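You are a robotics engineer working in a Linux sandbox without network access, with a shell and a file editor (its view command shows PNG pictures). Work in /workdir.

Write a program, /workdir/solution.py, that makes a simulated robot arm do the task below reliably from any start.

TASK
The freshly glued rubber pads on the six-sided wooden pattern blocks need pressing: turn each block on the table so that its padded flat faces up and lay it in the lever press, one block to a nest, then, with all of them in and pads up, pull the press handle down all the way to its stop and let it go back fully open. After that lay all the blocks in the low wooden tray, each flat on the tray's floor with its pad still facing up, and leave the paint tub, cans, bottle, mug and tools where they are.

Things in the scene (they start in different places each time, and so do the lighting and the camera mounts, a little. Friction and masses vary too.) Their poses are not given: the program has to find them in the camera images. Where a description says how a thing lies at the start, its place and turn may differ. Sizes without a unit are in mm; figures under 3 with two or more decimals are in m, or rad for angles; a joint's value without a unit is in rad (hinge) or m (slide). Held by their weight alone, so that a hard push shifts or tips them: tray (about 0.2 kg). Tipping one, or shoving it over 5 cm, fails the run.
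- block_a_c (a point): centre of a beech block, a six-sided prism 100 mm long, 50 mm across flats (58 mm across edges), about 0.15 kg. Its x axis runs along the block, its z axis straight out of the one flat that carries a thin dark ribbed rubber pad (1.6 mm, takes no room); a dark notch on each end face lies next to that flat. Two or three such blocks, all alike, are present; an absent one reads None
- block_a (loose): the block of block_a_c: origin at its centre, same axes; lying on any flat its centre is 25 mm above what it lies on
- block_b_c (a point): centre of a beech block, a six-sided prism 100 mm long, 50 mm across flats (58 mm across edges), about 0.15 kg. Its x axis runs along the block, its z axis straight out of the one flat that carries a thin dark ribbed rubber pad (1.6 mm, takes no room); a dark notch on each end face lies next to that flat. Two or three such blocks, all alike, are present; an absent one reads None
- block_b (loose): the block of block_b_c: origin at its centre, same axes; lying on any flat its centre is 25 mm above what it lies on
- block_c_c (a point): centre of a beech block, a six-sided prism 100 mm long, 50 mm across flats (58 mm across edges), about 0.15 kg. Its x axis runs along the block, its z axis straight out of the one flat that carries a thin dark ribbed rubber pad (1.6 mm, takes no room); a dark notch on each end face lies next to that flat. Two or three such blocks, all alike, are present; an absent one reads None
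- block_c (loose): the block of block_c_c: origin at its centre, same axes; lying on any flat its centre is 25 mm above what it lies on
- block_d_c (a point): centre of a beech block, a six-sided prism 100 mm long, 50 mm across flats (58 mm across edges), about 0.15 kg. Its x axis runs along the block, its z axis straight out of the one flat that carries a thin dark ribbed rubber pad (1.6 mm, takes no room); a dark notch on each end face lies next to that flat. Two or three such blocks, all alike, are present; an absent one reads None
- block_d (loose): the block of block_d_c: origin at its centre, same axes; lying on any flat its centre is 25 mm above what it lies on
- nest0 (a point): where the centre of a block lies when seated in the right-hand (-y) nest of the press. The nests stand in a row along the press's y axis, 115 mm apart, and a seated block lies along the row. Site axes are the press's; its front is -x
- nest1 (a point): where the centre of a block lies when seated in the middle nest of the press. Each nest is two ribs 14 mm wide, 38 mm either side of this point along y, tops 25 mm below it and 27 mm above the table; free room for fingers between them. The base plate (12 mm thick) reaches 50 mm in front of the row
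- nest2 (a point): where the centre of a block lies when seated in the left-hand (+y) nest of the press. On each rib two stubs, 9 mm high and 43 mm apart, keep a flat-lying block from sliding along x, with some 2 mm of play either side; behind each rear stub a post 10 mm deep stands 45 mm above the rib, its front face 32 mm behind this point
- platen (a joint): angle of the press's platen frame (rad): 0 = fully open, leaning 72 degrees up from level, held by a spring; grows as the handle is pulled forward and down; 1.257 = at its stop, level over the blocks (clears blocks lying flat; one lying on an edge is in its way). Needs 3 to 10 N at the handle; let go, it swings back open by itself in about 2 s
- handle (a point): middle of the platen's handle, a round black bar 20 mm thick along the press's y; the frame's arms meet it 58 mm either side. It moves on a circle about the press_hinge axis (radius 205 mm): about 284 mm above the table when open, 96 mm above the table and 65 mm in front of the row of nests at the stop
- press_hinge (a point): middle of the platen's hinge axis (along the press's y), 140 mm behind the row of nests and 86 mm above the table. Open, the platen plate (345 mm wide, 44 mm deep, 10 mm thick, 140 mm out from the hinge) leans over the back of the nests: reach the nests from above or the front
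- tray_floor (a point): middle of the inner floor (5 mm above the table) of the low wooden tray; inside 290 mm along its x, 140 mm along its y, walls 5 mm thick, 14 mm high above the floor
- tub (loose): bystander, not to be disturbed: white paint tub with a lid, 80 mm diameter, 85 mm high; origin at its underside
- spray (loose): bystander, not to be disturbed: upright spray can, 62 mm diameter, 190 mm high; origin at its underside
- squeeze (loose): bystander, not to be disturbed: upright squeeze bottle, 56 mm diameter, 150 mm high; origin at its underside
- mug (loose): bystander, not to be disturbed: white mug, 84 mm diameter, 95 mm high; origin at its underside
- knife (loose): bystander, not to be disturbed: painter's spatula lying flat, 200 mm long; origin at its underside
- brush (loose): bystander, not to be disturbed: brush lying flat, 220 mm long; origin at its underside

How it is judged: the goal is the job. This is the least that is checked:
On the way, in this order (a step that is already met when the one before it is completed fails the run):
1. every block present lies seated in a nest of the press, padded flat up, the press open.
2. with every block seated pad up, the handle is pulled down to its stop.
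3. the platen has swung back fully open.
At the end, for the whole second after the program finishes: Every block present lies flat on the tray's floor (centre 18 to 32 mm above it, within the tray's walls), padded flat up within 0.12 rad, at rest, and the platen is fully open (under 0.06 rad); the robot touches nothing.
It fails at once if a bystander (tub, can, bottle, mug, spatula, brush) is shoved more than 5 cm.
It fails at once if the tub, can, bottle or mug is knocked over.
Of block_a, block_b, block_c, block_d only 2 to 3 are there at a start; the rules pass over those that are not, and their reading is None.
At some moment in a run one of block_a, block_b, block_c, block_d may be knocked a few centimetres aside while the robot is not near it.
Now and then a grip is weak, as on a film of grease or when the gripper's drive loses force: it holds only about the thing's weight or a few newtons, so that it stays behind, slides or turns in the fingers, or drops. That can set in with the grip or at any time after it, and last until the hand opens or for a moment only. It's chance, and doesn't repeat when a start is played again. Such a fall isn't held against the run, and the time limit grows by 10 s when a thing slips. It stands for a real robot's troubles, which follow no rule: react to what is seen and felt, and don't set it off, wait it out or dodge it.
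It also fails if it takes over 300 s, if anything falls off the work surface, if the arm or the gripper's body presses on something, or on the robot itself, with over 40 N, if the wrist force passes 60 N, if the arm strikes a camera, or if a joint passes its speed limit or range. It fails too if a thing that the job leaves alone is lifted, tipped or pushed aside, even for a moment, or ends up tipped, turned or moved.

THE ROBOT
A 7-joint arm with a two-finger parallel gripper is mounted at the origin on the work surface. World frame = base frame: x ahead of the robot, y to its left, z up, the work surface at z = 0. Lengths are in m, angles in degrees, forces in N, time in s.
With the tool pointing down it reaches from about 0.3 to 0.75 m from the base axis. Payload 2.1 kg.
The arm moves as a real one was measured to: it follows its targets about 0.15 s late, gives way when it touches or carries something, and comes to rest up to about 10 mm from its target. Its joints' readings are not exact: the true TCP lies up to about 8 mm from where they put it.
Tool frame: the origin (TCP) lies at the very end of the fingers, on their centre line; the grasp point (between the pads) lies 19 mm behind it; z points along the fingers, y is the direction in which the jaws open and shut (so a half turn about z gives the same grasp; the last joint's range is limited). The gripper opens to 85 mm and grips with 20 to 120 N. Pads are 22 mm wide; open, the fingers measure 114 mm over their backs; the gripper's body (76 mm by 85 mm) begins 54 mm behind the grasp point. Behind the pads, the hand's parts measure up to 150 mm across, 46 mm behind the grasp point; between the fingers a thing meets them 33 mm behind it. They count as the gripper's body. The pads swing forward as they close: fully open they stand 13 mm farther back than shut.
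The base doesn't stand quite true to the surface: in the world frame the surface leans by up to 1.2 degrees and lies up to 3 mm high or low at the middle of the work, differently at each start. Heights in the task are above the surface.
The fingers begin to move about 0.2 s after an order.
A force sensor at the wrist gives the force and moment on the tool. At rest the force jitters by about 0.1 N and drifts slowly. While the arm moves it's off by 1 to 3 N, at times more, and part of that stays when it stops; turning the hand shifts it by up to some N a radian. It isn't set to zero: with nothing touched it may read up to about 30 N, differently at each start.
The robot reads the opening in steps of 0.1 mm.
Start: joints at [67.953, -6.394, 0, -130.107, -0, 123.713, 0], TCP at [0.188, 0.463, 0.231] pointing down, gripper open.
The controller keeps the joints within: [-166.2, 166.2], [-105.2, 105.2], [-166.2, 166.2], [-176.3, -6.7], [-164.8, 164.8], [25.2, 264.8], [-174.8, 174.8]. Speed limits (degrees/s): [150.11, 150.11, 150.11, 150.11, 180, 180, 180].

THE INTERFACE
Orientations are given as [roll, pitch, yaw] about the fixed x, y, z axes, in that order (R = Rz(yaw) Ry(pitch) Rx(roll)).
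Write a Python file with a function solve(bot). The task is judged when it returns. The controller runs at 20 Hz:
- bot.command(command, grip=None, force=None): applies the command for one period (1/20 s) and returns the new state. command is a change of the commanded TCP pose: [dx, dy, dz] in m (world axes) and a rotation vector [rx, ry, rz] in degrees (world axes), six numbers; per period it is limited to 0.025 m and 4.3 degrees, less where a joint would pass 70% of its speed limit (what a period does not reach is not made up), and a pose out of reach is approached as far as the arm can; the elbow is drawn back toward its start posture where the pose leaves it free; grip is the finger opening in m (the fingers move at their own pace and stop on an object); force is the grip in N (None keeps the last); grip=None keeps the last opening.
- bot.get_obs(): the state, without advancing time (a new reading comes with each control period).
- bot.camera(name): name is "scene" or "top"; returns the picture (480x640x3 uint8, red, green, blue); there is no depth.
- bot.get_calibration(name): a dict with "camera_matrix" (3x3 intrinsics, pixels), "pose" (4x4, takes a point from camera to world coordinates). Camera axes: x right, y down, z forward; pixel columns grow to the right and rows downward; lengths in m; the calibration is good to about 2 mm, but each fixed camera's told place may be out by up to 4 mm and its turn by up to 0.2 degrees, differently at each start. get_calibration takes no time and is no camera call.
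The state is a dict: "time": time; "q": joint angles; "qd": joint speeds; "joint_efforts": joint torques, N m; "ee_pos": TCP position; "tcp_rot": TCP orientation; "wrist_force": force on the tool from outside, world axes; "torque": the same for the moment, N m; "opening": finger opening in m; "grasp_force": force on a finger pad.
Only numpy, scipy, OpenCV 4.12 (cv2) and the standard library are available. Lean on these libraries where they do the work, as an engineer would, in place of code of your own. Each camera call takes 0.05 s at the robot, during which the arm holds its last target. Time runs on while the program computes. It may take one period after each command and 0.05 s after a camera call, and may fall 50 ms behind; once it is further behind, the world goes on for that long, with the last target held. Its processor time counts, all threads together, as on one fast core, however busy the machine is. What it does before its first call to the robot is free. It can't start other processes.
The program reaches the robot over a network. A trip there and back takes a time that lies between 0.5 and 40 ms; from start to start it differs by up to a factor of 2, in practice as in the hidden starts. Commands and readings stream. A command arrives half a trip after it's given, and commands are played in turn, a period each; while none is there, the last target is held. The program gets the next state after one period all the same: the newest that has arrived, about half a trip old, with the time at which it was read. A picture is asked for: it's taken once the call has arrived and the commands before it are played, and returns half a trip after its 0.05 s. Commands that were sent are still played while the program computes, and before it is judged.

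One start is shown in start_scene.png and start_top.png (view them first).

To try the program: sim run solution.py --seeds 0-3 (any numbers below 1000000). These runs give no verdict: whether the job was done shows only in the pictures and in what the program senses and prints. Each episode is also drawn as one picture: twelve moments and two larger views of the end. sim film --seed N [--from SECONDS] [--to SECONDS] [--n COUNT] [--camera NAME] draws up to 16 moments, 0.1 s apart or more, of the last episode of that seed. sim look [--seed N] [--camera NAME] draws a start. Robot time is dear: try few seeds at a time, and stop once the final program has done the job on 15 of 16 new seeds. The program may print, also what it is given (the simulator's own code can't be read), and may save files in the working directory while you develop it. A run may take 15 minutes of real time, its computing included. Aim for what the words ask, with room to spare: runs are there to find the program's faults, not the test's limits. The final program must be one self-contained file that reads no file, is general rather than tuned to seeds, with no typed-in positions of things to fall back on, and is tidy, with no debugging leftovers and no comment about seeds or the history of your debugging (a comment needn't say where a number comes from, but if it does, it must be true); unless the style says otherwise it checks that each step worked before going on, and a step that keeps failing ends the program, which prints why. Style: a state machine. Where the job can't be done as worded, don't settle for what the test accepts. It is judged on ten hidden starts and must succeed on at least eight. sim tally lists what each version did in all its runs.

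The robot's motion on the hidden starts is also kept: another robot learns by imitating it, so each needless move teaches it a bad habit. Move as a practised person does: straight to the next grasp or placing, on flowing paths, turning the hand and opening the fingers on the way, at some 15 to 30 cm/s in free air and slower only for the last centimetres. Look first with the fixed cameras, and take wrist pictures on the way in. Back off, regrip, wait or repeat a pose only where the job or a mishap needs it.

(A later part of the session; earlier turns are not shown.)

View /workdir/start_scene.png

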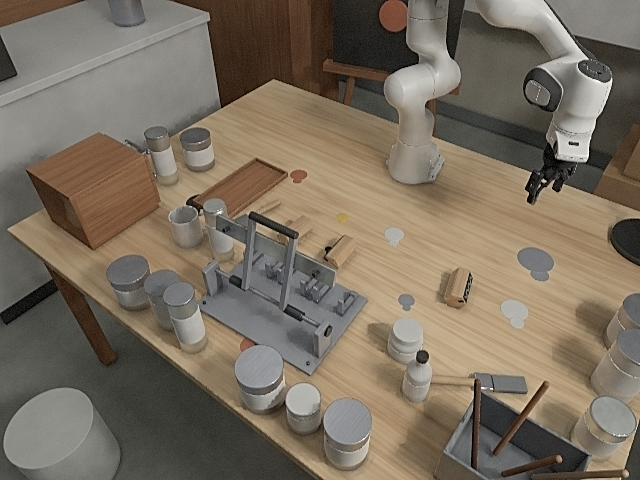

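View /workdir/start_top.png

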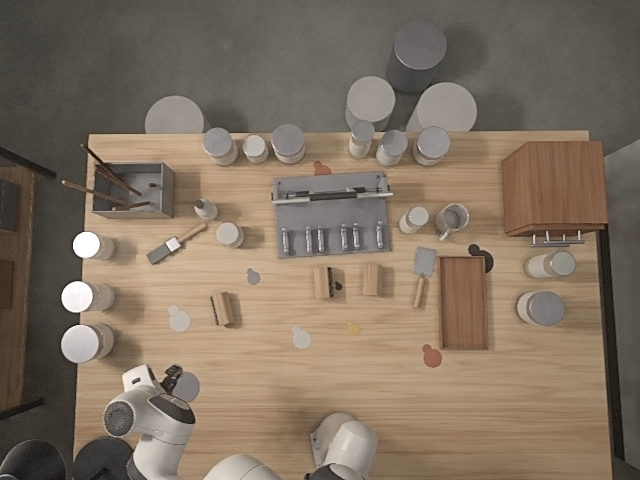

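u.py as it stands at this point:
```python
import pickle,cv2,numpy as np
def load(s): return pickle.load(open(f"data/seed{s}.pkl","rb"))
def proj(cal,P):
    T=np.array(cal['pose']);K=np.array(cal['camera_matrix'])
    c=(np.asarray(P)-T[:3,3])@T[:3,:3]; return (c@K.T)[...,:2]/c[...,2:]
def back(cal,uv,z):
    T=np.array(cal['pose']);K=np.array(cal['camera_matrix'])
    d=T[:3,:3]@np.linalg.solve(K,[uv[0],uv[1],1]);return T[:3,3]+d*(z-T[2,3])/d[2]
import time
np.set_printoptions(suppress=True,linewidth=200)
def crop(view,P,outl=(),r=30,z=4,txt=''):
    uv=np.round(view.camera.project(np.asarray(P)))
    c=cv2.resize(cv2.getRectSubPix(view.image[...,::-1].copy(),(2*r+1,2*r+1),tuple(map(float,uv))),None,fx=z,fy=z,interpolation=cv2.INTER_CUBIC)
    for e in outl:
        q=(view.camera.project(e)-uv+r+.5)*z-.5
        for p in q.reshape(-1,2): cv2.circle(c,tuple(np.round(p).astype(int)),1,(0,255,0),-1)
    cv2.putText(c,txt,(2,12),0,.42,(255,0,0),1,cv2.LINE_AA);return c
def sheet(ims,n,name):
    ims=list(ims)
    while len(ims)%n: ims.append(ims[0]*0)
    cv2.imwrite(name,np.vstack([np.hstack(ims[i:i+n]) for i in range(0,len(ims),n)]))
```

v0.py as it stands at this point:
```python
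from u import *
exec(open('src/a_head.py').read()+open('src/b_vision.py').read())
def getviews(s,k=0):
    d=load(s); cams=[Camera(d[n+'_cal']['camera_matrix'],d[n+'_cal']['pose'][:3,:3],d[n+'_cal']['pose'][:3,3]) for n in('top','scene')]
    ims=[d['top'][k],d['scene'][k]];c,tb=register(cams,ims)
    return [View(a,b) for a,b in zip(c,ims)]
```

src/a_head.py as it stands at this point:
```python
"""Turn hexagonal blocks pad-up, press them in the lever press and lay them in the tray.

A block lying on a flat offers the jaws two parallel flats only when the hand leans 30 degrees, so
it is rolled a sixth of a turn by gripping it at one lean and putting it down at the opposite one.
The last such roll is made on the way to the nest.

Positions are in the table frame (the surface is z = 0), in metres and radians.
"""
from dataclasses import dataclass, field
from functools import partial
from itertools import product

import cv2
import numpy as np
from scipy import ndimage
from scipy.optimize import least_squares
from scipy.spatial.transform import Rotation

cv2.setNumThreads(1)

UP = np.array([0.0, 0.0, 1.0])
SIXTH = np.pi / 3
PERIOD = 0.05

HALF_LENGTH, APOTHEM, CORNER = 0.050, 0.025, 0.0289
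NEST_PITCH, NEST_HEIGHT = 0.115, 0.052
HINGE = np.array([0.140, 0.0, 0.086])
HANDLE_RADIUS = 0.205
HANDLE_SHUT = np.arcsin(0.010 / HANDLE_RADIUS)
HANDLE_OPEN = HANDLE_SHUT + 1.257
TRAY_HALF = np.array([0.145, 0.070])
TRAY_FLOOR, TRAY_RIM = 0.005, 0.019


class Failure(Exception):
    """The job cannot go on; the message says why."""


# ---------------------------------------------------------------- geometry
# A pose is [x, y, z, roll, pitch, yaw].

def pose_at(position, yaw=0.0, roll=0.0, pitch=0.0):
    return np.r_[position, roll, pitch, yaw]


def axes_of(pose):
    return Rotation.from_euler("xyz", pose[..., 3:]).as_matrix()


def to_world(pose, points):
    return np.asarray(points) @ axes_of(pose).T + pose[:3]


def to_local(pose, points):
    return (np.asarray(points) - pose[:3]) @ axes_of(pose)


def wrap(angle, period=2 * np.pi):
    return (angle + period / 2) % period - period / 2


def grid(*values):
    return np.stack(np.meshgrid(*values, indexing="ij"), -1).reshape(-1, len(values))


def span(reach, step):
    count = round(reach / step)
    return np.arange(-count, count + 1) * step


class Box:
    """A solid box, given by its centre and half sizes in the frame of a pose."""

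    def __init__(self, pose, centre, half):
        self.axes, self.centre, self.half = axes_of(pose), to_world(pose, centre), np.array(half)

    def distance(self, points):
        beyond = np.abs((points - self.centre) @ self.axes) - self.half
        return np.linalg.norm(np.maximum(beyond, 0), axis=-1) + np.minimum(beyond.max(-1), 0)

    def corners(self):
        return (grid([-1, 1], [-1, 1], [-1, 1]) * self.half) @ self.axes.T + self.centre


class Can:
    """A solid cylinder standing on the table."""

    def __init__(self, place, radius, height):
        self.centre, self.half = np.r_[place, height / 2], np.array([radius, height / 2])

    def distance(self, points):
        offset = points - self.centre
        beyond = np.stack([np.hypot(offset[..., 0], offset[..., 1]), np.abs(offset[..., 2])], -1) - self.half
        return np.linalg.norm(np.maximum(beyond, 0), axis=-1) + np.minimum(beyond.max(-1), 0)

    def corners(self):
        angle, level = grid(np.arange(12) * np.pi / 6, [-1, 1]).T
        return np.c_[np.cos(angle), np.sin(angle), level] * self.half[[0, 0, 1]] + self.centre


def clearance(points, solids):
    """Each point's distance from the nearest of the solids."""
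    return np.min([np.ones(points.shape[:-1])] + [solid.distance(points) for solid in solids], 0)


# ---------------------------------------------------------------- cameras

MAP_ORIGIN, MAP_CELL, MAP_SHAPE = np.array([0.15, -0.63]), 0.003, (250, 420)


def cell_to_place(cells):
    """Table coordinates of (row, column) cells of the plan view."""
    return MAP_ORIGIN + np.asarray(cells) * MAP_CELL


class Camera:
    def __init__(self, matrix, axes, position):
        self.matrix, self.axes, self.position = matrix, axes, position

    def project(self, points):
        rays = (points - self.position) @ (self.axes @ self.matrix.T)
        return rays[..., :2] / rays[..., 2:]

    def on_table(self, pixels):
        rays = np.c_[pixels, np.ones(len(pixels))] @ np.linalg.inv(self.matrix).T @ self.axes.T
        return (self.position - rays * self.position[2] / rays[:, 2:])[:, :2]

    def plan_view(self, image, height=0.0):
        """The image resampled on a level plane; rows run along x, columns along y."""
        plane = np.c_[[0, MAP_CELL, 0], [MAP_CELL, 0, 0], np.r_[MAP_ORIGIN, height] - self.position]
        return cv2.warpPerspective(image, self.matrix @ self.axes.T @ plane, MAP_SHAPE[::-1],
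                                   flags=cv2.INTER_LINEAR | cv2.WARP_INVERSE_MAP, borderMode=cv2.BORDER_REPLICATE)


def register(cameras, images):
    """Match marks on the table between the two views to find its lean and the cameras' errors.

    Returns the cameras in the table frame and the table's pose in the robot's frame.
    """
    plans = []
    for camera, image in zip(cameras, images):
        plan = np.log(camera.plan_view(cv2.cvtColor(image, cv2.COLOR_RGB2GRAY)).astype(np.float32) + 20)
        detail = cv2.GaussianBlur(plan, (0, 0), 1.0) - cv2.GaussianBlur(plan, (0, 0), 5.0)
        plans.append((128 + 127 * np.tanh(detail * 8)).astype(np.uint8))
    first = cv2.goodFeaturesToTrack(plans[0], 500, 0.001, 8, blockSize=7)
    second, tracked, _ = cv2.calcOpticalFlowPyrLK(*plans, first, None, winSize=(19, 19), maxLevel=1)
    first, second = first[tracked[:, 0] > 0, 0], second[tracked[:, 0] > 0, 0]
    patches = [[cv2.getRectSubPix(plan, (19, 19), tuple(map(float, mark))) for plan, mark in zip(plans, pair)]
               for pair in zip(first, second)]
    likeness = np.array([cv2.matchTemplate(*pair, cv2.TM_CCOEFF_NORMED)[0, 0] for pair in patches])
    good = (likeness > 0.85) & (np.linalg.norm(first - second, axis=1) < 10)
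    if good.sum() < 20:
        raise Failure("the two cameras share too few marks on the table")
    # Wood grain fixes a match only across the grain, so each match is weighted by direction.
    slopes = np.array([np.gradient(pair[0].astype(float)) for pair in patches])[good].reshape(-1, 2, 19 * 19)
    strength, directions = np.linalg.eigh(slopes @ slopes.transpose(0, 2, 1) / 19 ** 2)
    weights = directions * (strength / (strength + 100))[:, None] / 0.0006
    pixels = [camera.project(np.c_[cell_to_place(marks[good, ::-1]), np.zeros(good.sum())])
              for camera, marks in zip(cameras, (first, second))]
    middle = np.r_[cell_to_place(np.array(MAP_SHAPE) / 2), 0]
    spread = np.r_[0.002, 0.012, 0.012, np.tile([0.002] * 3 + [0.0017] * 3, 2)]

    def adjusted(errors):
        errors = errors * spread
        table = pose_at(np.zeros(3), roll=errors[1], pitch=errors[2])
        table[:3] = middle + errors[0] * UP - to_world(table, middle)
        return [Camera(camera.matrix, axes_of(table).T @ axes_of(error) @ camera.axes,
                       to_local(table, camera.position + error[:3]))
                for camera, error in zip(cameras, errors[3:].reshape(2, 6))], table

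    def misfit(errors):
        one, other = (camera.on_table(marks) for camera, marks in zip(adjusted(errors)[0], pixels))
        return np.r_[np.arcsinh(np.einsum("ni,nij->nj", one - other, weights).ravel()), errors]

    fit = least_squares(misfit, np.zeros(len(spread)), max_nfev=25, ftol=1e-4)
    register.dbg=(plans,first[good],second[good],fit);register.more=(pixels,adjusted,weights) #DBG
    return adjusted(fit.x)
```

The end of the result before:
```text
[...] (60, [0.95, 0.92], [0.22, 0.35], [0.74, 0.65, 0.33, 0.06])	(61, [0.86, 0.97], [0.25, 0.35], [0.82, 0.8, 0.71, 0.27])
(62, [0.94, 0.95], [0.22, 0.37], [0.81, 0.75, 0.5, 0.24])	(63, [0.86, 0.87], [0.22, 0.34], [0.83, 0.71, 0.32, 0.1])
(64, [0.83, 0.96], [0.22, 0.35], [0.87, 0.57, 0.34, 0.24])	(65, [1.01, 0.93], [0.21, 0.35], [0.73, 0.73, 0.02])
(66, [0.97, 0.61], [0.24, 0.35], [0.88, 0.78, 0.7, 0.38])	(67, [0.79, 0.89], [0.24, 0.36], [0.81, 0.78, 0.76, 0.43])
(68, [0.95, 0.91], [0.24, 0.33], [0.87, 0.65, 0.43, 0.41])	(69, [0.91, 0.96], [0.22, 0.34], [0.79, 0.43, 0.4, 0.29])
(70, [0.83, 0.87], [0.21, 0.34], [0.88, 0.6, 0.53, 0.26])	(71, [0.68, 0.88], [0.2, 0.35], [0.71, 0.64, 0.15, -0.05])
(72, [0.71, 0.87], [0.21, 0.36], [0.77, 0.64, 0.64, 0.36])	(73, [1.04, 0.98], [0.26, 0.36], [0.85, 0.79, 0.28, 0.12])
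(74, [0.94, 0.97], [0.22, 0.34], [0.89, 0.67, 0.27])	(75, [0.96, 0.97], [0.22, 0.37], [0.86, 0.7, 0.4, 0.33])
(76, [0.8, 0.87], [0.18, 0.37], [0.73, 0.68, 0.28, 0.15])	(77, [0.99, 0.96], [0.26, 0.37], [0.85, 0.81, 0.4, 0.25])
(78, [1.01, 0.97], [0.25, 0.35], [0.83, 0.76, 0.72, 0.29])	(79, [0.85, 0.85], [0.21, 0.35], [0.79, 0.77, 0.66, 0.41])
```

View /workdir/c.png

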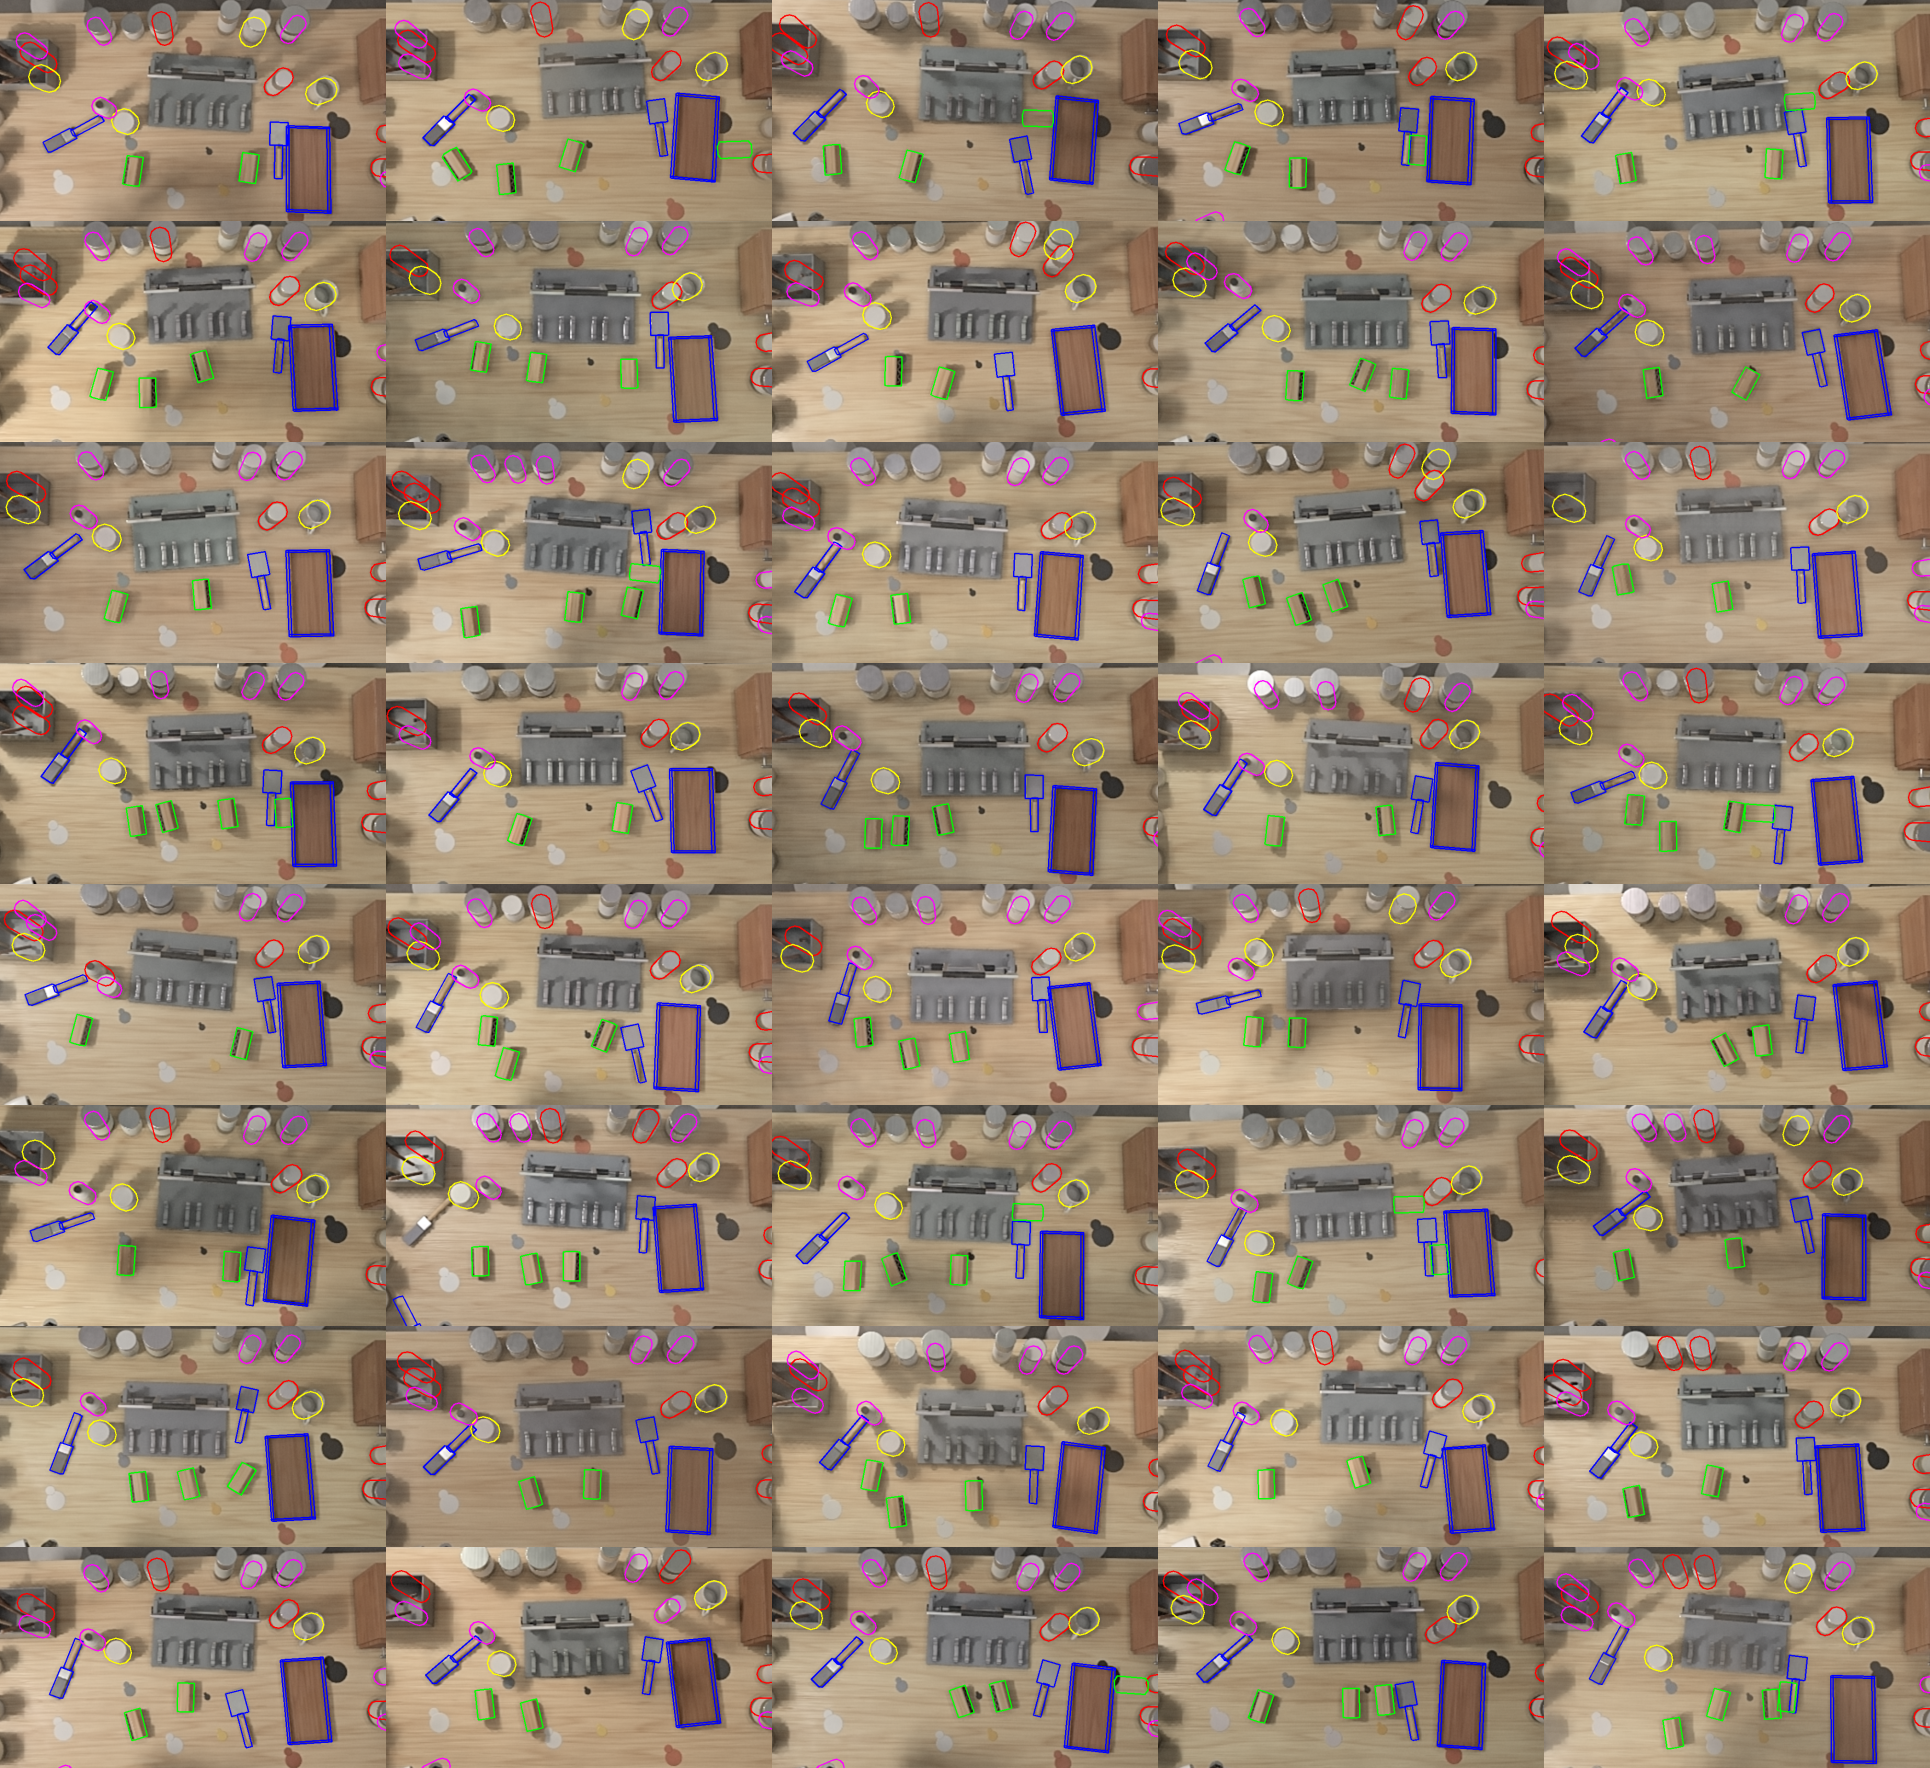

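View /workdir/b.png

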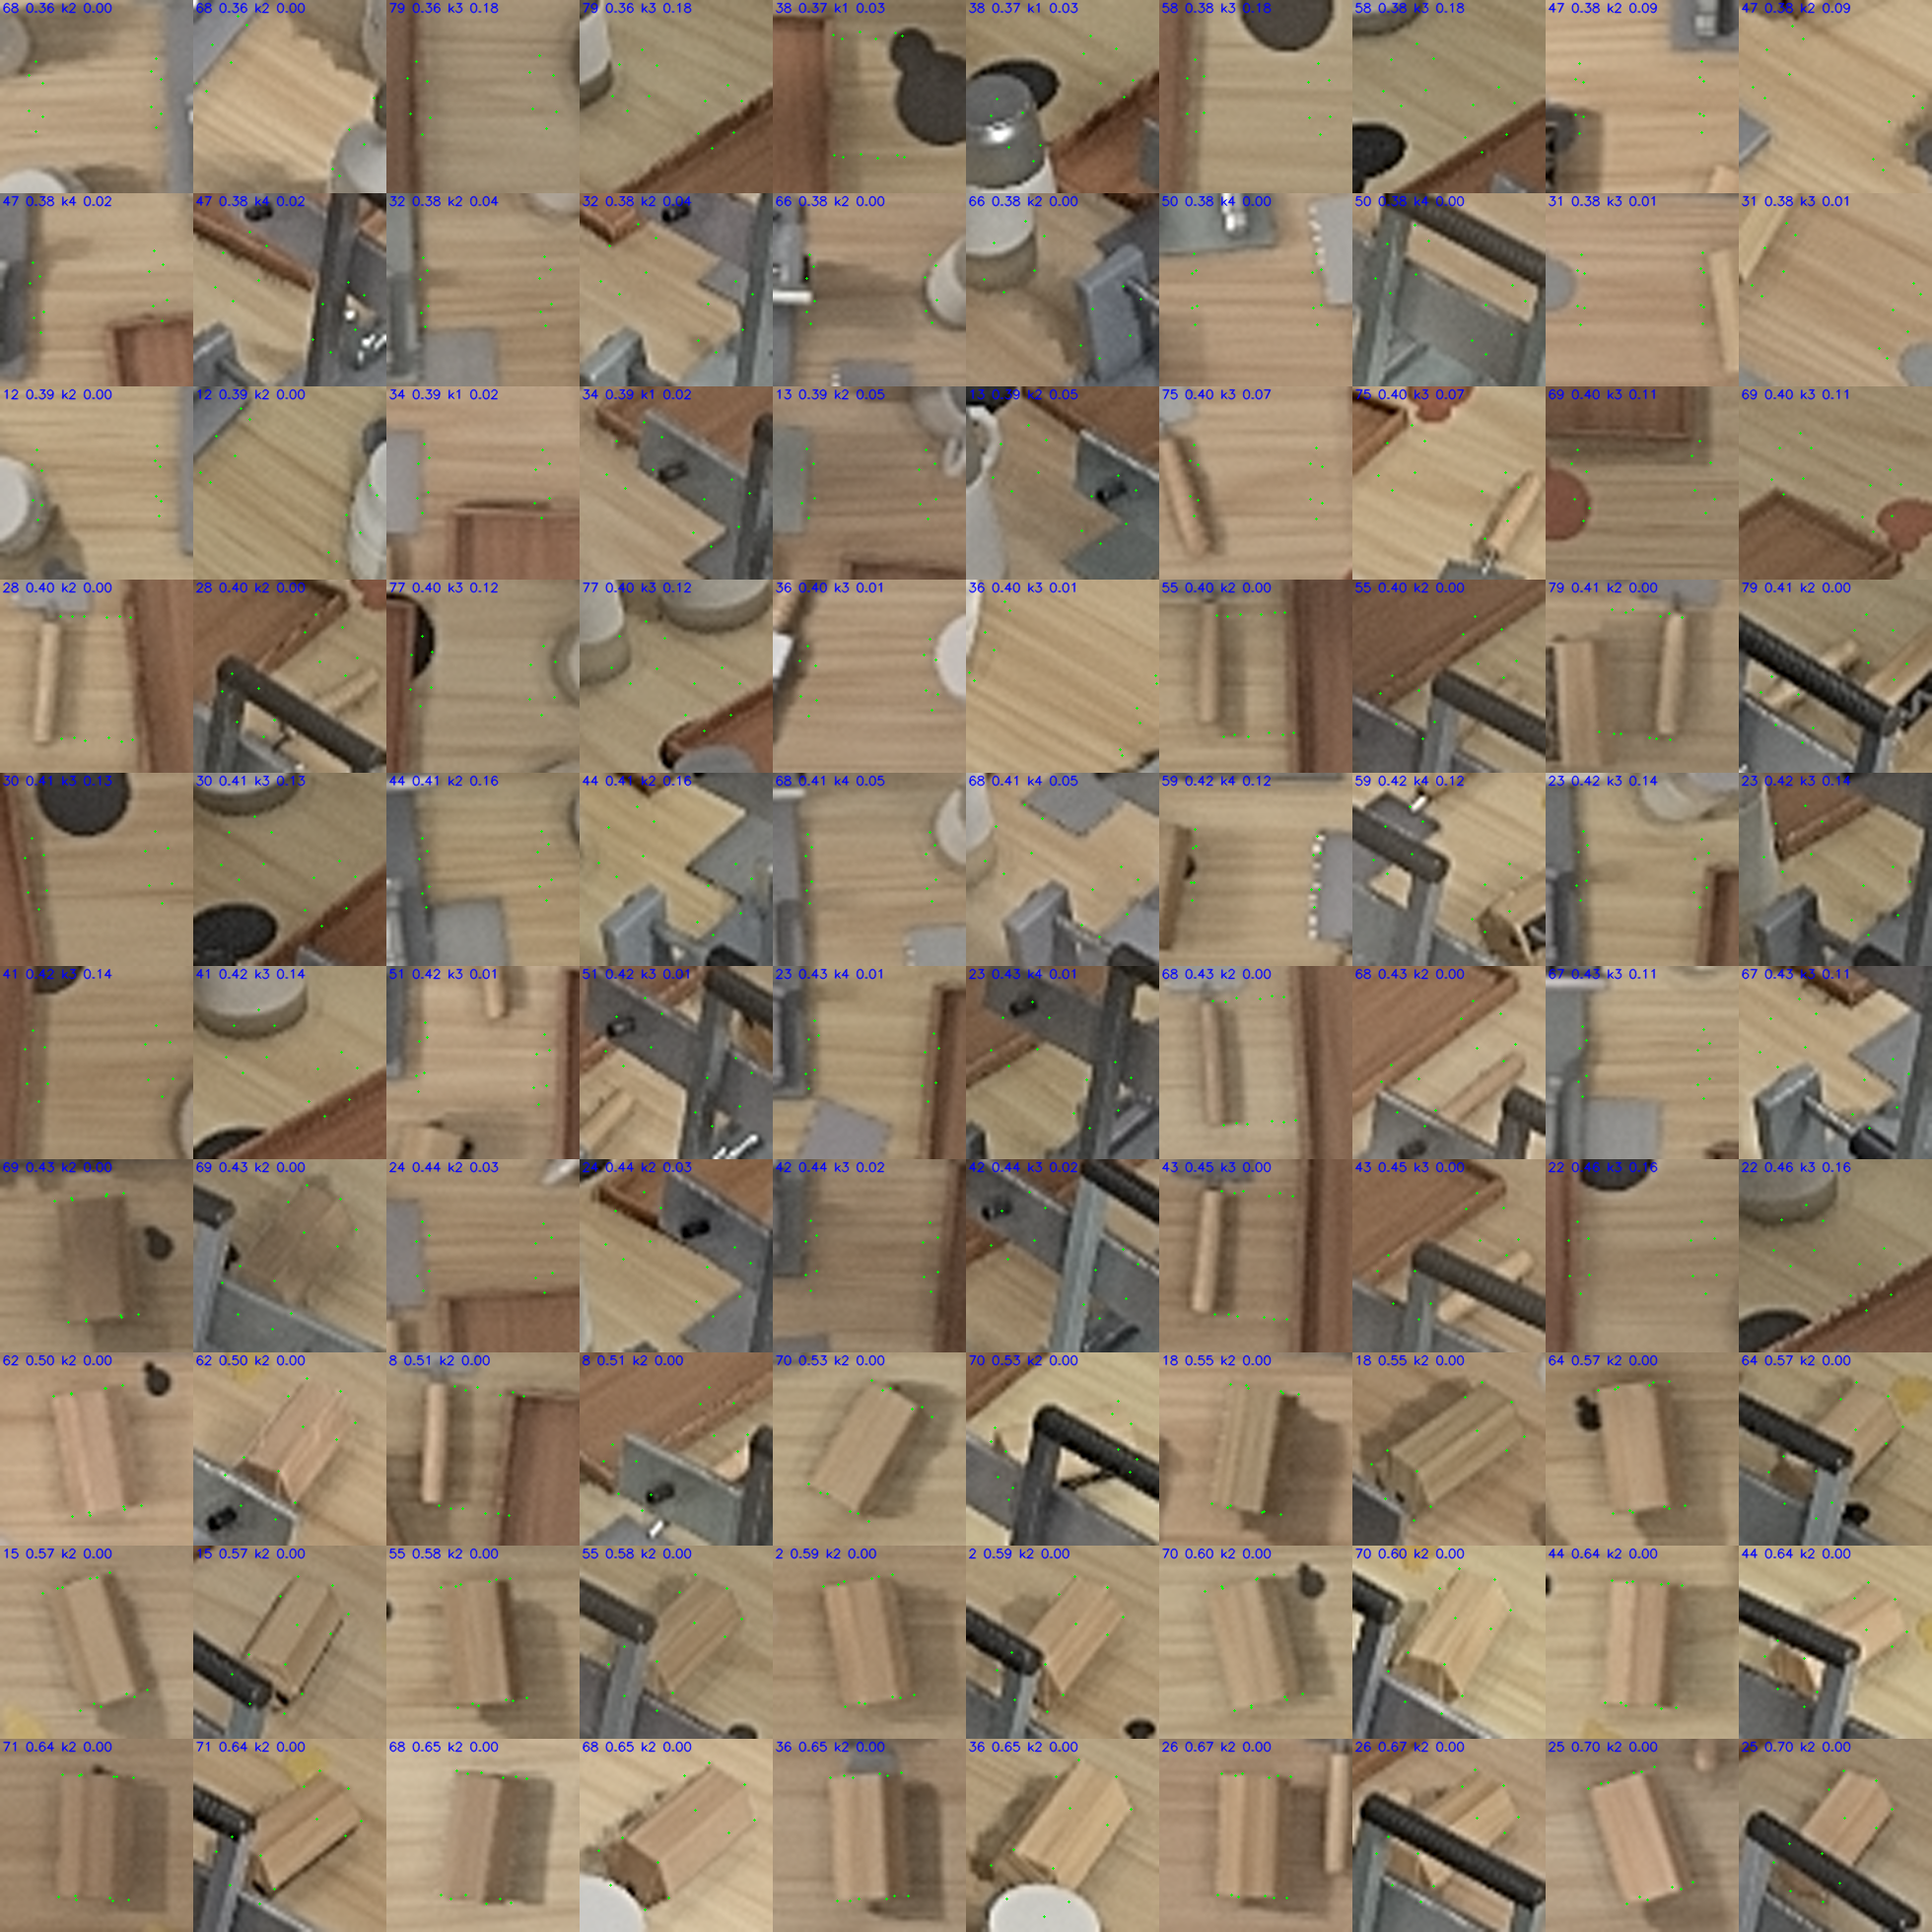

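```bash
cd /workdir; rm -f a.png b.png c.png; cat > src/c_arm.py <<'E'


# ---------------------------------------------------------------- the hand's shape
# The hand's frame has its origin at the centre of a held block, x along that block, y along the
# jaws' travel and z back toward the wrist. Its roll is the hand's lean.

GRIP_DEPTH = 0.010
LEAN = SIXTH / 2
TOOL_IN_HAND = Rotation.from_euler("x", np.pi)


def finger_end(opening):
    """Height of the fingertips in the hand's frame: they swing back as the jaws open."""
    return 0.0572 - np.sqrt(0.0575 ** 2 - (opening / 2 - 0.0057) ** 2) - GRIP_DEPTH


def gripper_rods(opening):
    """The gripper as rounded rods (start, end, radius)."""
    gap, tip = opening / 2, finger_end(opening)
    crank = (0.061, 0.078 + 0.27 * opening)
    links = [((gap + 0.004, tip + 0.004), (gap + 0.004, tip + 0.036), 0.007, 0.0045),
             ((gap + 0.008, tip + 0.024), (gap + 0.008, tip + 0.056), 0.006, 0.0065),
             ((gap + 0.009, tip + 0.038), (gap + 0.0255, tip + 0.051), 0.007, 0.0065),
             ((gap + 0.0255, tip + 0.051), crank, 0.008, 0.0065),
             (crank, (0.031, 0.098), 0.006, 0.007),
             ((gap + 0.0075, tip + 0.058), (0.013, 0.092), 0.013, 0.0065)]
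    rods = [([x, side * start[0], start[1]], [x, side * end[0], end[1]], radius)
            for start, end, width, radius in links for side in (-1, 1) for x in (-width, 0, width)]
    return rods + [([0, 0, 0.114], [0, 0, 0.150], 0.040)]


WRIST_RODS = [([0, 0, 0.200], [0, 0, 0.310], 0.055), ([0.030, 0.060, 0.185], [0.060, 0.030, 0.185], 0.030)]
HELD_BALLS = np.r_[np.c_[span(0.025, 0.025)[:, None] * ALONG, [APOTHEM] * 3], np.c_[BLOCK_CORNERS, np.zeros(12)]]


@lru_cache
def hand_balls(opening, holding=False):
    """Balls (x, y, z, radius) that fill the hand, for checking its clearance."""
    rods = [rod for rod in gripper_rods(opening) if rod[0][0] or not rod[0][1]] + WRIST_RODS
    balls = np.array([[*point, radius] for start, end, radius in rods for point in np.linspace(start, end, 3)])
    return np.r_[balls, HELD_BALLS] if holding else balls


def hand_clearance(poses, balls, solids):
    """The least distance between the hand and the solids at each pose, up to a few centimetres."""
    centres = balls[:, :3] @ axes_of(poses).transpose(0, 2, 1) + poses[:, None, :3]
    reach = balls[:, 3:] + 0.04
    low, high = (centres - reach).min(1), (centres + reach).max(1)
    least = np.full(len(poses), 0.04)
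    for solid in solids:
        near = ((low < solid.corners.max(0)) & (high > solid.corners.min(0))).all(1)
        if near.any():
            least[near] = np.minimum(least[near], (solid.distance(centres[near]) - balls[:, 3]).min(1))
    return least


def fingertip_drop(pose, opening):
    """How far the lowest corner of a fingertip lies below the hand's origin."""
    corners = grid([-0.011, 0.011], [-opening / 2 - 0.008, opening / 2 + 0.008], [finger_end(opening)])
    return -(corners @ axes_of(pose)[2]).min()


def arm_rods(joints):
    """The arm's links as rounded rods in the robot's frame, from its link lengths and joint angles."""
    links = [(0, 0.333, 0), (0, 0, -90), (0, 0.316, 90), (0.0825, 0, 90), (-0.0825, 0.384, -90), (0, 0, 90), (0.088, 0, 90)]
    position, turn, frames = np.zeros(3), Rotation.identity(), []
    for (offset, length, twist), joint in zip(links, joints):
        position = position + turn.apply([offset, 0, 0])
        turn = turn * Rotation.from_euler("XZ", [twist, joint], degrees=True)
        position = position + turn.apply([0, 0, length])
        frames.append((position, turn))
    shoulder, upper, elbow, wrist, last = (frames[i][0] for i in (0, 2, 3, 4, 6))
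    forearm = wrist + frames[4][1].apply([[0, 0, -0.33], [0, 0, -0.2], [0, 0.08, -0.1], [0, 0.07, 0]])
    return [(np.zeros(3), shoulder, 0.11), (shoulder, upper, 0.085), (upper, elbow, 0.105), (elbow, forearm[0], 0.085),
            (forearm[0], forearm[1], 0.065), (forearm[1], forearm[2], 0.05), (forearm[2], forearm[3], 0.055),
            (forearm[3], wrist, 0.058), (wrist, last, 0.058)]


def within_reach(pose):
    """Whether the pose keeps the elbow and the last joint clear of their limits."""
    wrist = to_world(pose, [0, 0, 0.26])
    bearing = np.arctan2(wrist[1], wrist[0])
    return 0.30 < np.hypot(*wrist[:2]) < 0.78 and abs(pose[5] - bearing) < 2.85


def draw_rods(mask, camera, rods, value, margin=0.0, origin=0, zoom=1):
    ends = np.array([rod[:2] for rod in rods])
    depths = (ends.mean(1) - camera.position) @ camera.axes[:, 2]
    pixels = np.round(((camera.project(ends) - origin + 0.5) * zoom - 0.5) * 16).astype(int).tolist()
    for (start, end), depth, rod in zip(pixels, depths, rods):
        cv2.line(mask, start, end, value, max(round(2 * (rod[2] + margin) * zoom * camera.matrix[0, 0] / depth), 1), shift=4)


def placed_rods(pose, rods):
    ends = to_world(pose, [rod[:2] for rod in rods])
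    return [(*pair, rod[2]) for pair, rod in zip(ends, rods)]


def sight_gripper(view, pose, opening):
    """Where the black gripper appears, compared with the pose: [(direction, distance)] across the line of sight."""
    camera, half, search, zoom = view.camera, 42, 9, 4
    middle = to_world(pose, [0, 0, 0.04])
    centre = np.round(camera.project(middle))
    if not ((centre > 30) & (centre < np.array(view.light.shape[::-1]) - 30)).all():
        return []
    shape = np.zeros(((2 * half + 1) * zoom,) * 2, np.float32)
    rods = placed_rods(pose, gripper_rods(opening))
    draw_rods(shape, camera, rods, 1, origin=centre - half, zoom=zoom)
    shape = cv2.resize(shape, None, fx=1 / zoom, fy=1 / zoom, interpolation=cv2.INTER_AREA)
    used = cv2.dilate(shape, np.ones((7, 7))) * cv2.getRectSubPix(view.clear, shape.shape, centre)
    draw_rods(used, camera, placed_rods(pose, [([0, 0, 0.16], [0, 0, 0.2], 0.05)] + WRIST_RODS), 0, 0.006, centre - half)
    if (used * shape).sum() < 400:
        return []
    light = cv2.getRectSubPix(view.light, (2 * (half + search) + 1,) * 2, centre)
    dark = np.clip((np.percentile(light, 70) - light - 0.3) / 0.5, 0, 1).astype(np.float32)
    match = np.nan_to_num(cv2.matchTemplate(dark, shape, cv2.TM_CCOEFF_NORMED, mask=(used > 0.5).astype(np.uint8)))
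    _, best, _, spot = cv2.minMaxLoc(cv2.resize(match, None, fx=5, fy=5, interpolation=cv2.INTER_CUBIC))
    sight_gripper.dbg=(best,shape,dark,used) #DBG
    if best < 0.7:
        return []
    ray = middle - camera.position
    shift = camera.axes[:, :2] @ ((np.array(spot) - 2) / 5 - search) * (ray @ camera.axes[:, 2]) / camera.matrix[0, 0]
    return [(direction, direction @ shift) for direction in null_space(ray[None]).T]


# ---------------------------------------------------------------- moving the arm

FAST, NEAR, CREEP = 0.28, 0.10, 0.025
ACCELERATION = 0.7
POSE_SCALE = np.array([1, 1, 1, 0.23, 0.23, 0.23])


class ReadingError:
    """How far the hand truly is from where the joints put it: a Gaussian process fed by sight and touch."""

    def __init__(self):
        self.poses, self.directions, self.values = np.zeros((0, 6)), np.zeros((0, 3)), np.zeros(0)
        self.weights = np.zeros((0, 3))

    @staticmethod
    def covariance(first, second):
        scale = np.array([0.35, 0.35, 0.35, 1.5, 1.5, 3.0])
        return 0.005 ** 2 + 0.004 ** 2 * np.exp(-0.5 * cdist(first / scale, second / scale, "sqeuclidean"))

    def learn(self, reading, direction, value):
        print(f"      learn {direction.round(2)} {value*1e3:.1f} was {self.at(reading)[:3]@direction*1e3:.1f}") #DBG
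        self.poses, self.directions = np.r_[self.poses, [reading]], np.r_[self.directions, [direction]]
        self.values = np.r_[self.values, value]
        gram = self.covariance(self.poses, self.poses) * (self.directions @ self.directions.T)
        self.weights = np.linalg.solve(gram + 0.0012 ** 2 * np.eye(len(gram)), self.values)[:, None] * self.directions

    def at(self, pose):
        return pose_at(self.covariance(pose[None], self.poses)[0] @ self.weights)


def rounded(waypoints):
    """Closely spaced poses along the waypoints with the corners rounded off, and the leg each lies on."""
    points = np.c_[waypoints, np.arange(len(waypoints))]
    lengths = np.linalg.norm(np.diff(waypoints, axis=0) * POSE_SCALE, axis=1) + 1e-9
    blend = np.linspace(0, 1, 15)[:, None]
    curve = [points[:1]]
    for before, corner, after, length_in, length_out in zip(points, points[1:], points[2:], lengths, lengths[1:]):
        cut = min(0.08, 1.2 * length_in, 1.2 * length_out)
        start = corner + (before - corner) * min(cut / length_in, 0.5)
        end = corner + (after - corner) * min(cut / length_out, 0.5)
        curve.append((1 - blend) ** 2 * start + 2 * blend * (1 - blend) * corner + blend ** 2 * end)
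    curve = np.concatenate(curve + [points[-1:]])
    run = np.r_[0, np.cumsum(np.linalg.norm(np.diff(curve[:, :6], axis=0) * POSE_SCALE, axis=1) + 1e-9)]
    even = interp1d(run, curve, axis=0)(np.linspace(0, run[-1], int(run[-1] / 0.002) + 4))
    return even[:, :6], np.minimum(even[:, 6].astype(int), len(lengths) - 1)


def timed(waypoints, speeds):
    """One pose per period along the waypoints, within each leg's speed and a gentle acceleration."""
    poses, legs = rounded(waypoints)
    steps = np.diff(poses, axis=0) * POSE_SCALE
    step = np.linalg.norm(steps, axis=1).mean() + 1e-9
    bend = ndimage.uniform_filter1d(np.linalg.norm(np.diff(steps, axis=0), axis=1), 3) / step ** 2
    limit = np.r_[0, np.minimum(np.array(speeds)[legs[1:-1]] ** 2, 1.5 * ACCELERATION / (np.abs(bend) + 1e-6)), 0]
    gain = 2 * ACCELERATION * step * np.arange(len(poses))
    limit = np.minimum.accumulate(limit - gain) + gain
    speed = np.sqrt(np.abs(np.minimum.accumulate((limit + gain)[::-1])[::-1] - gain))
    times = np.r_[0, np.cumsum(2 * step / (speed[1:] + speed[:-1]))]
    ticks = np.linspace(0, times[-1], int(times[-1] / PERIOD) + 2)[1:]
    return interp1d(times, poses, axis=0)(ticks)


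class Arm:
    """Moves the hand along paths, feeding back its readings to take up the arm's sag and friction."""

    LAG = np.array([0.36, 0.36, 0.36, 0.25, 0.25, 0.25])
    GAIN = np.array([0.5, 0.5, 0.5, 0.8, 0.8, 0.8])
    RATE = 0.2
    TRIM_LIMIT = np.array([0.02, 0.02, 0.02, 0.15, 0.15, 0.15])

    def __init__(self, bot, table):
        self.bot, self.table = bot, table
        self.table_turn = Rotation.from_euler("xyz", table[3:])
        self.error = ReadingError()
        self.read(bot.get_obs())
        self.target, self.expected, self.trim = self.reading.copy(), self.reading.copy(), np.zeros(6)
        self.sent = self.tool_pose(self.reading)
        self.jaws, self.squeeze = self.opening, None

    def read(self, state):
        self.state, self.opening, self.force = state, state["opening"], np.array(state["wrist_force"])
        turn = self.table_turn.inv() * Rotation.from_euler("xyz", state["tcp_rot"], degrees=True) * TOOL_IN_HAND
        self.reading = np.r_[to_local(self.table, state["ee_pos"]) + turn.apply(GRIP_DEPTH * UP), turn.as_euler("xyz")]

    def tool_pose(self, pose):
        return (to_world(self.table, to_world(pose, -GRIP_DEPTH * UP)),
                self.table_turn * Rotation.from_euler("xyz", pose[3:]) * TOOL_IN_HAND)

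    @property
    def pose(self):
        return self.reading + self.error.at(self.reading)

    def tick(self, feedback=1.0):
        miss = (self.expected - self.reading) * feedback
        self.trim = np.clip(self.trim + self.RATE * miss, -self.TRIM_LIMIT, self.TRIM_LIMIT)
        position, turn = self.tool_pose(self.target + self.trim + self.GAIN * miss)
        step, swing = position - self.sent[0], (turn * self.sent[1].inv()).as_rotvec(degrees=True)
        step, swing = (change * limit / max(np.linalg.norm(change), limit) for change, limit in ((step, 0.024), (swing, 4.2)))
        self.sent = self.sent[0] + step, Rotation.from_rotvec(swing, degrees=True) * self.sent[1]
        self.read(self.bot.command(np.r_[step, swing], self.jaws, self.squeeze))
        self.expected += self.LAG * (self.previous - self.expected)
        self.previous = self.target.copy()
        LOG.append(np.r_[self.state['time'],self.target,self.expected,self.reading,self.trim,self.force,self.opening,self.state['grasp_force'],self.state['q']]) #DBG

    def move(self, legs, until=lambda: False, feedback=1.0):
        """Pass through (pose, speed) legs. Returns True if the condition cut the move short."""
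        waypoints = [self.target] + [pose - self.error.at(pose) for pose, _ in legs]
        for self.target in timed(np.array(waypoints), [speed for _, speed in legs]):
            self.tick(feedback)
            if until():
                return True
        return False

    def wait(self, seconds, until=lambda: False, feedback=1.0):
        for _ in range(round(seconds / PERIOD)):
            self.tick(feedback)
            if until():
                return True
        return False

    def ease(self):
        """Stop pushing: take the place the hand has got to as its target."""
        self.target[:3] = self.previous[:3] = self.expected[:3] = self.reading[:3]
E
sed -i 's/self.target, self.expected, self.trim = self.reading.copy(), self.reading.copy(), np.zeros(6)/self.target, self.previous, self.expected = np.tile(self.reading, (3, 1))\n        self.trim = np.zeros(6)/' src/c_arm.py
python3 - <<'E'
s=open('src/a_head.py').read()
s=s.replace("import partial","import lru_cache, partial").replace("from scipy.optimize import least_squares\n","from scipy.interpolate import interp1d\nfrom scipy.linalg import null_space\nfrom scipy.optimize import least_squares\nfrom scipy.spatial.distance import cdist\n").replace("cv2.setNumThreads(1)\n","cv2.setNumThreads(1)\nLOG=[];PICS=[] #DBG\n")
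s=s.replace('''
    def corners(self):
        return (grid([-1, 1], [-1, 1], [-1, 1]) * self.half) @ self.axes.T + self.centre
''','').replace("to_world(pose, centre), np.array(half)\n","to_world(pose, centre), np.array(half)\n        self.corners = (grid([-1, 1], [-1, 1], [-1, 1]) * self.half) @ self.axes.T + self.centre\n")
s=s.replace('''
    def corners(self):
        angle, level = grid(np.arange(12) * np.pi / 6, [-1, 1]).T
        return np.c_[np.cos(angle), np.sin(angle), level] * self.half[[0, 0, 1]] + self.centre
''','').replace("np.array([radius, height / 2])\n","np.array([radius, height / 2])\n        angle, level = grid(np.arange(12) * np.pi / 6, [-1, 1]).T\n        self.corners = np.c_[np.cos(angle), np.sin(angle), level] * self.half[[0, 0, 1]] + self.centre\n")
open('src/a_head.py','w').write(s)
E
sed -i 's/\.corners()/.corners/g' v1.py
cat src/a_head.py src/b_vision.py src/c_arm.py > t2.py; cat >> t2.py <<'E'
def solve(bot):
    import pickle
    cals=[bot.get_calibration(n) for n in('top','scene')]
    cams,tb=register([Camera(c['camera_matrix'],c['pose'][:3,:3],c['pose'][:3,3]) for c in cals],[bot.camera(n) for n in('top','scene')])
    a=Arm(bot,tb);marks=[]
    def shot():
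        marks.append(len(LOG));a.wait(.5); PICS.append((a.reading,a.state,[bot.camera(n) for n in('top','scene')]))
    for g,gr,r in ((.3,.6,.15),(.7,1.2,.25)):
        a.GAIN=np.array([g]*3+[gr]*3);a.RATE=r;a.jaws=.08
        A=pose_at([.43,.05,.055],0.1,LEAN);B=pose_at([.43,.05,.055],0.1,-LEAN);U=pose_at(UP)
        a.move([(A+U*.08,FAST),(A+U*.04,FAST)]);shot()
        a.move([(A+U*.012,NEAR),(A,CREEP)]);a.jaws=.05;shot()
        a.move([(A+U*.015,NEAR),(B+U*.015,FAST),(B,CREEP)]);shot()
        C=pose_at([.57,.05,.09],np.pi/2,-LEAN) if g<.5 else pose_at([.57,.05,.09],-np.pi/2,LEAN)
        a.move([(B+U*.05,FAST),(C+pose_at([-.02,0,.035]),FAST),(C,FAST)]);shot()
    pickle.dump((np.array(LOG),PICS,[(c.matrix,c.axes,c.position) for c in cams],tb,marks),open('/workdir/data/t2.pkl','wb'))
E
sim run t2.py --seeds 1; cat > v2.py <<'E'
from u import *
exec(open('src/a_head.py').read()+open('src/b_vision.py').read()+open('src/c_arm.py').read())
L,P,C,tb,marks=pickle.load(open('data/t2.pkl','rb'));C=[Camera(*c) for c in C]
ims=[]
for rd,st,im in P:
    V=[View(c,i) for c,i in zip(C,im)]
    t=time.time();r=sight_gripper(V[1],rd,st['opening']);t=time.time()-t;b,sh,dk,us=sight_gripper.dbg
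    off=sum(d*v for d,v in r);print(np.round(off*1e3,1),round(b,2),round(t,3),st['q'].round())
    for v in V:
        draw_rods(v.clear,v.camera,placed_rods(rd+pose_at(off),gripper_rods(st['opening'])+WRIST_RODS)+placed_rods(tb,arm_rods(st['q'])),0)
        v.image=v.image.copy();v.image[...,2]=np.where(v.clear>0,v.image[...,2],np.minimum(v.image[...,2].astype(int)+90,255))
    ims+=[crop(V[0],rd[:3]-[.1,0,0],r=94,z=2)[:375,:375],crop(V[1],rd[:3]+[0,0,.06],r=62,z=3)]
sheet(ims,4,'a.png')
im=np.full((900,1800,3),255,np.uint8);e=L[:,13:19]-L[:,7:13]
for i in range(6):
    y0=75+150*i;cv2.line(im,(0,y0),(1800,y0),(0,0,0));k=7000 if i<3 else 57.3*14
    for d in(-14,14):cv2.line(im,(0,y0+d),(1800,y0+d),(200,200,200))
    cv2.polylines(im,[np.c_[np.arange(len(L))*1800/len(L),y0-e[:,i]*k].astype(np.int32)],False,(0,0,255))
for m in marks:cv2.line(im,(m*1800//len(L),0),(m*1800//len(L),900),(255,0,0))
cv2.imwrite('b.png',im)
E
python3 v2.py
```

View /workdir/a.png

View /workdir/b.png

```text
seed 1: ran (22.08 s, 0.06 s of it while the program computed)
  peaks (forces smoothed over 0.04 s; joint_speed as a share of its limit): {'wrist_N': 6.05, 'joint_speed': 0.71}
seed 1 drawn, picture: /workdir/pics/film_84_1.png
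1 run
[-2.   7.6 -3.1] 0.82 0.005 [  23.    6.  -29. -141.   44.  130.  -46.]
[-1.6  6.6 -2.7] 0.86 0.004 [   8.   11.  -13. -142.   48.  134.  -51.]
[-1.1  4.8 -1.8] 0.82 0.004 [  22.   11.   -4. -142.  -43.  136.   48.]
0.0 0.53 0.004 [  19.   18.  -23. -138.  -60.  188.  -29.]
Traceback (most recent call last):
  File "/workdir/v2.py", line 10, in <module>
    draw_rods(v.clear,v.camera,placed_rods(rd+pose_at(off),gripper_rods(st['opening'])+WRIST_RODS)+placed_rods(tb,arm_rods(st['q'])),0)
                                           ~~^~~~~~~~~~~~~
ValueError: operands could not be broadcast together with shapes (6,) (4,)
```

```text
The path /workdir/a.png does not exist. Please provide a valid path.
```

```text
The path /workdir/b.png does not exist. Please provide a valid path.
```

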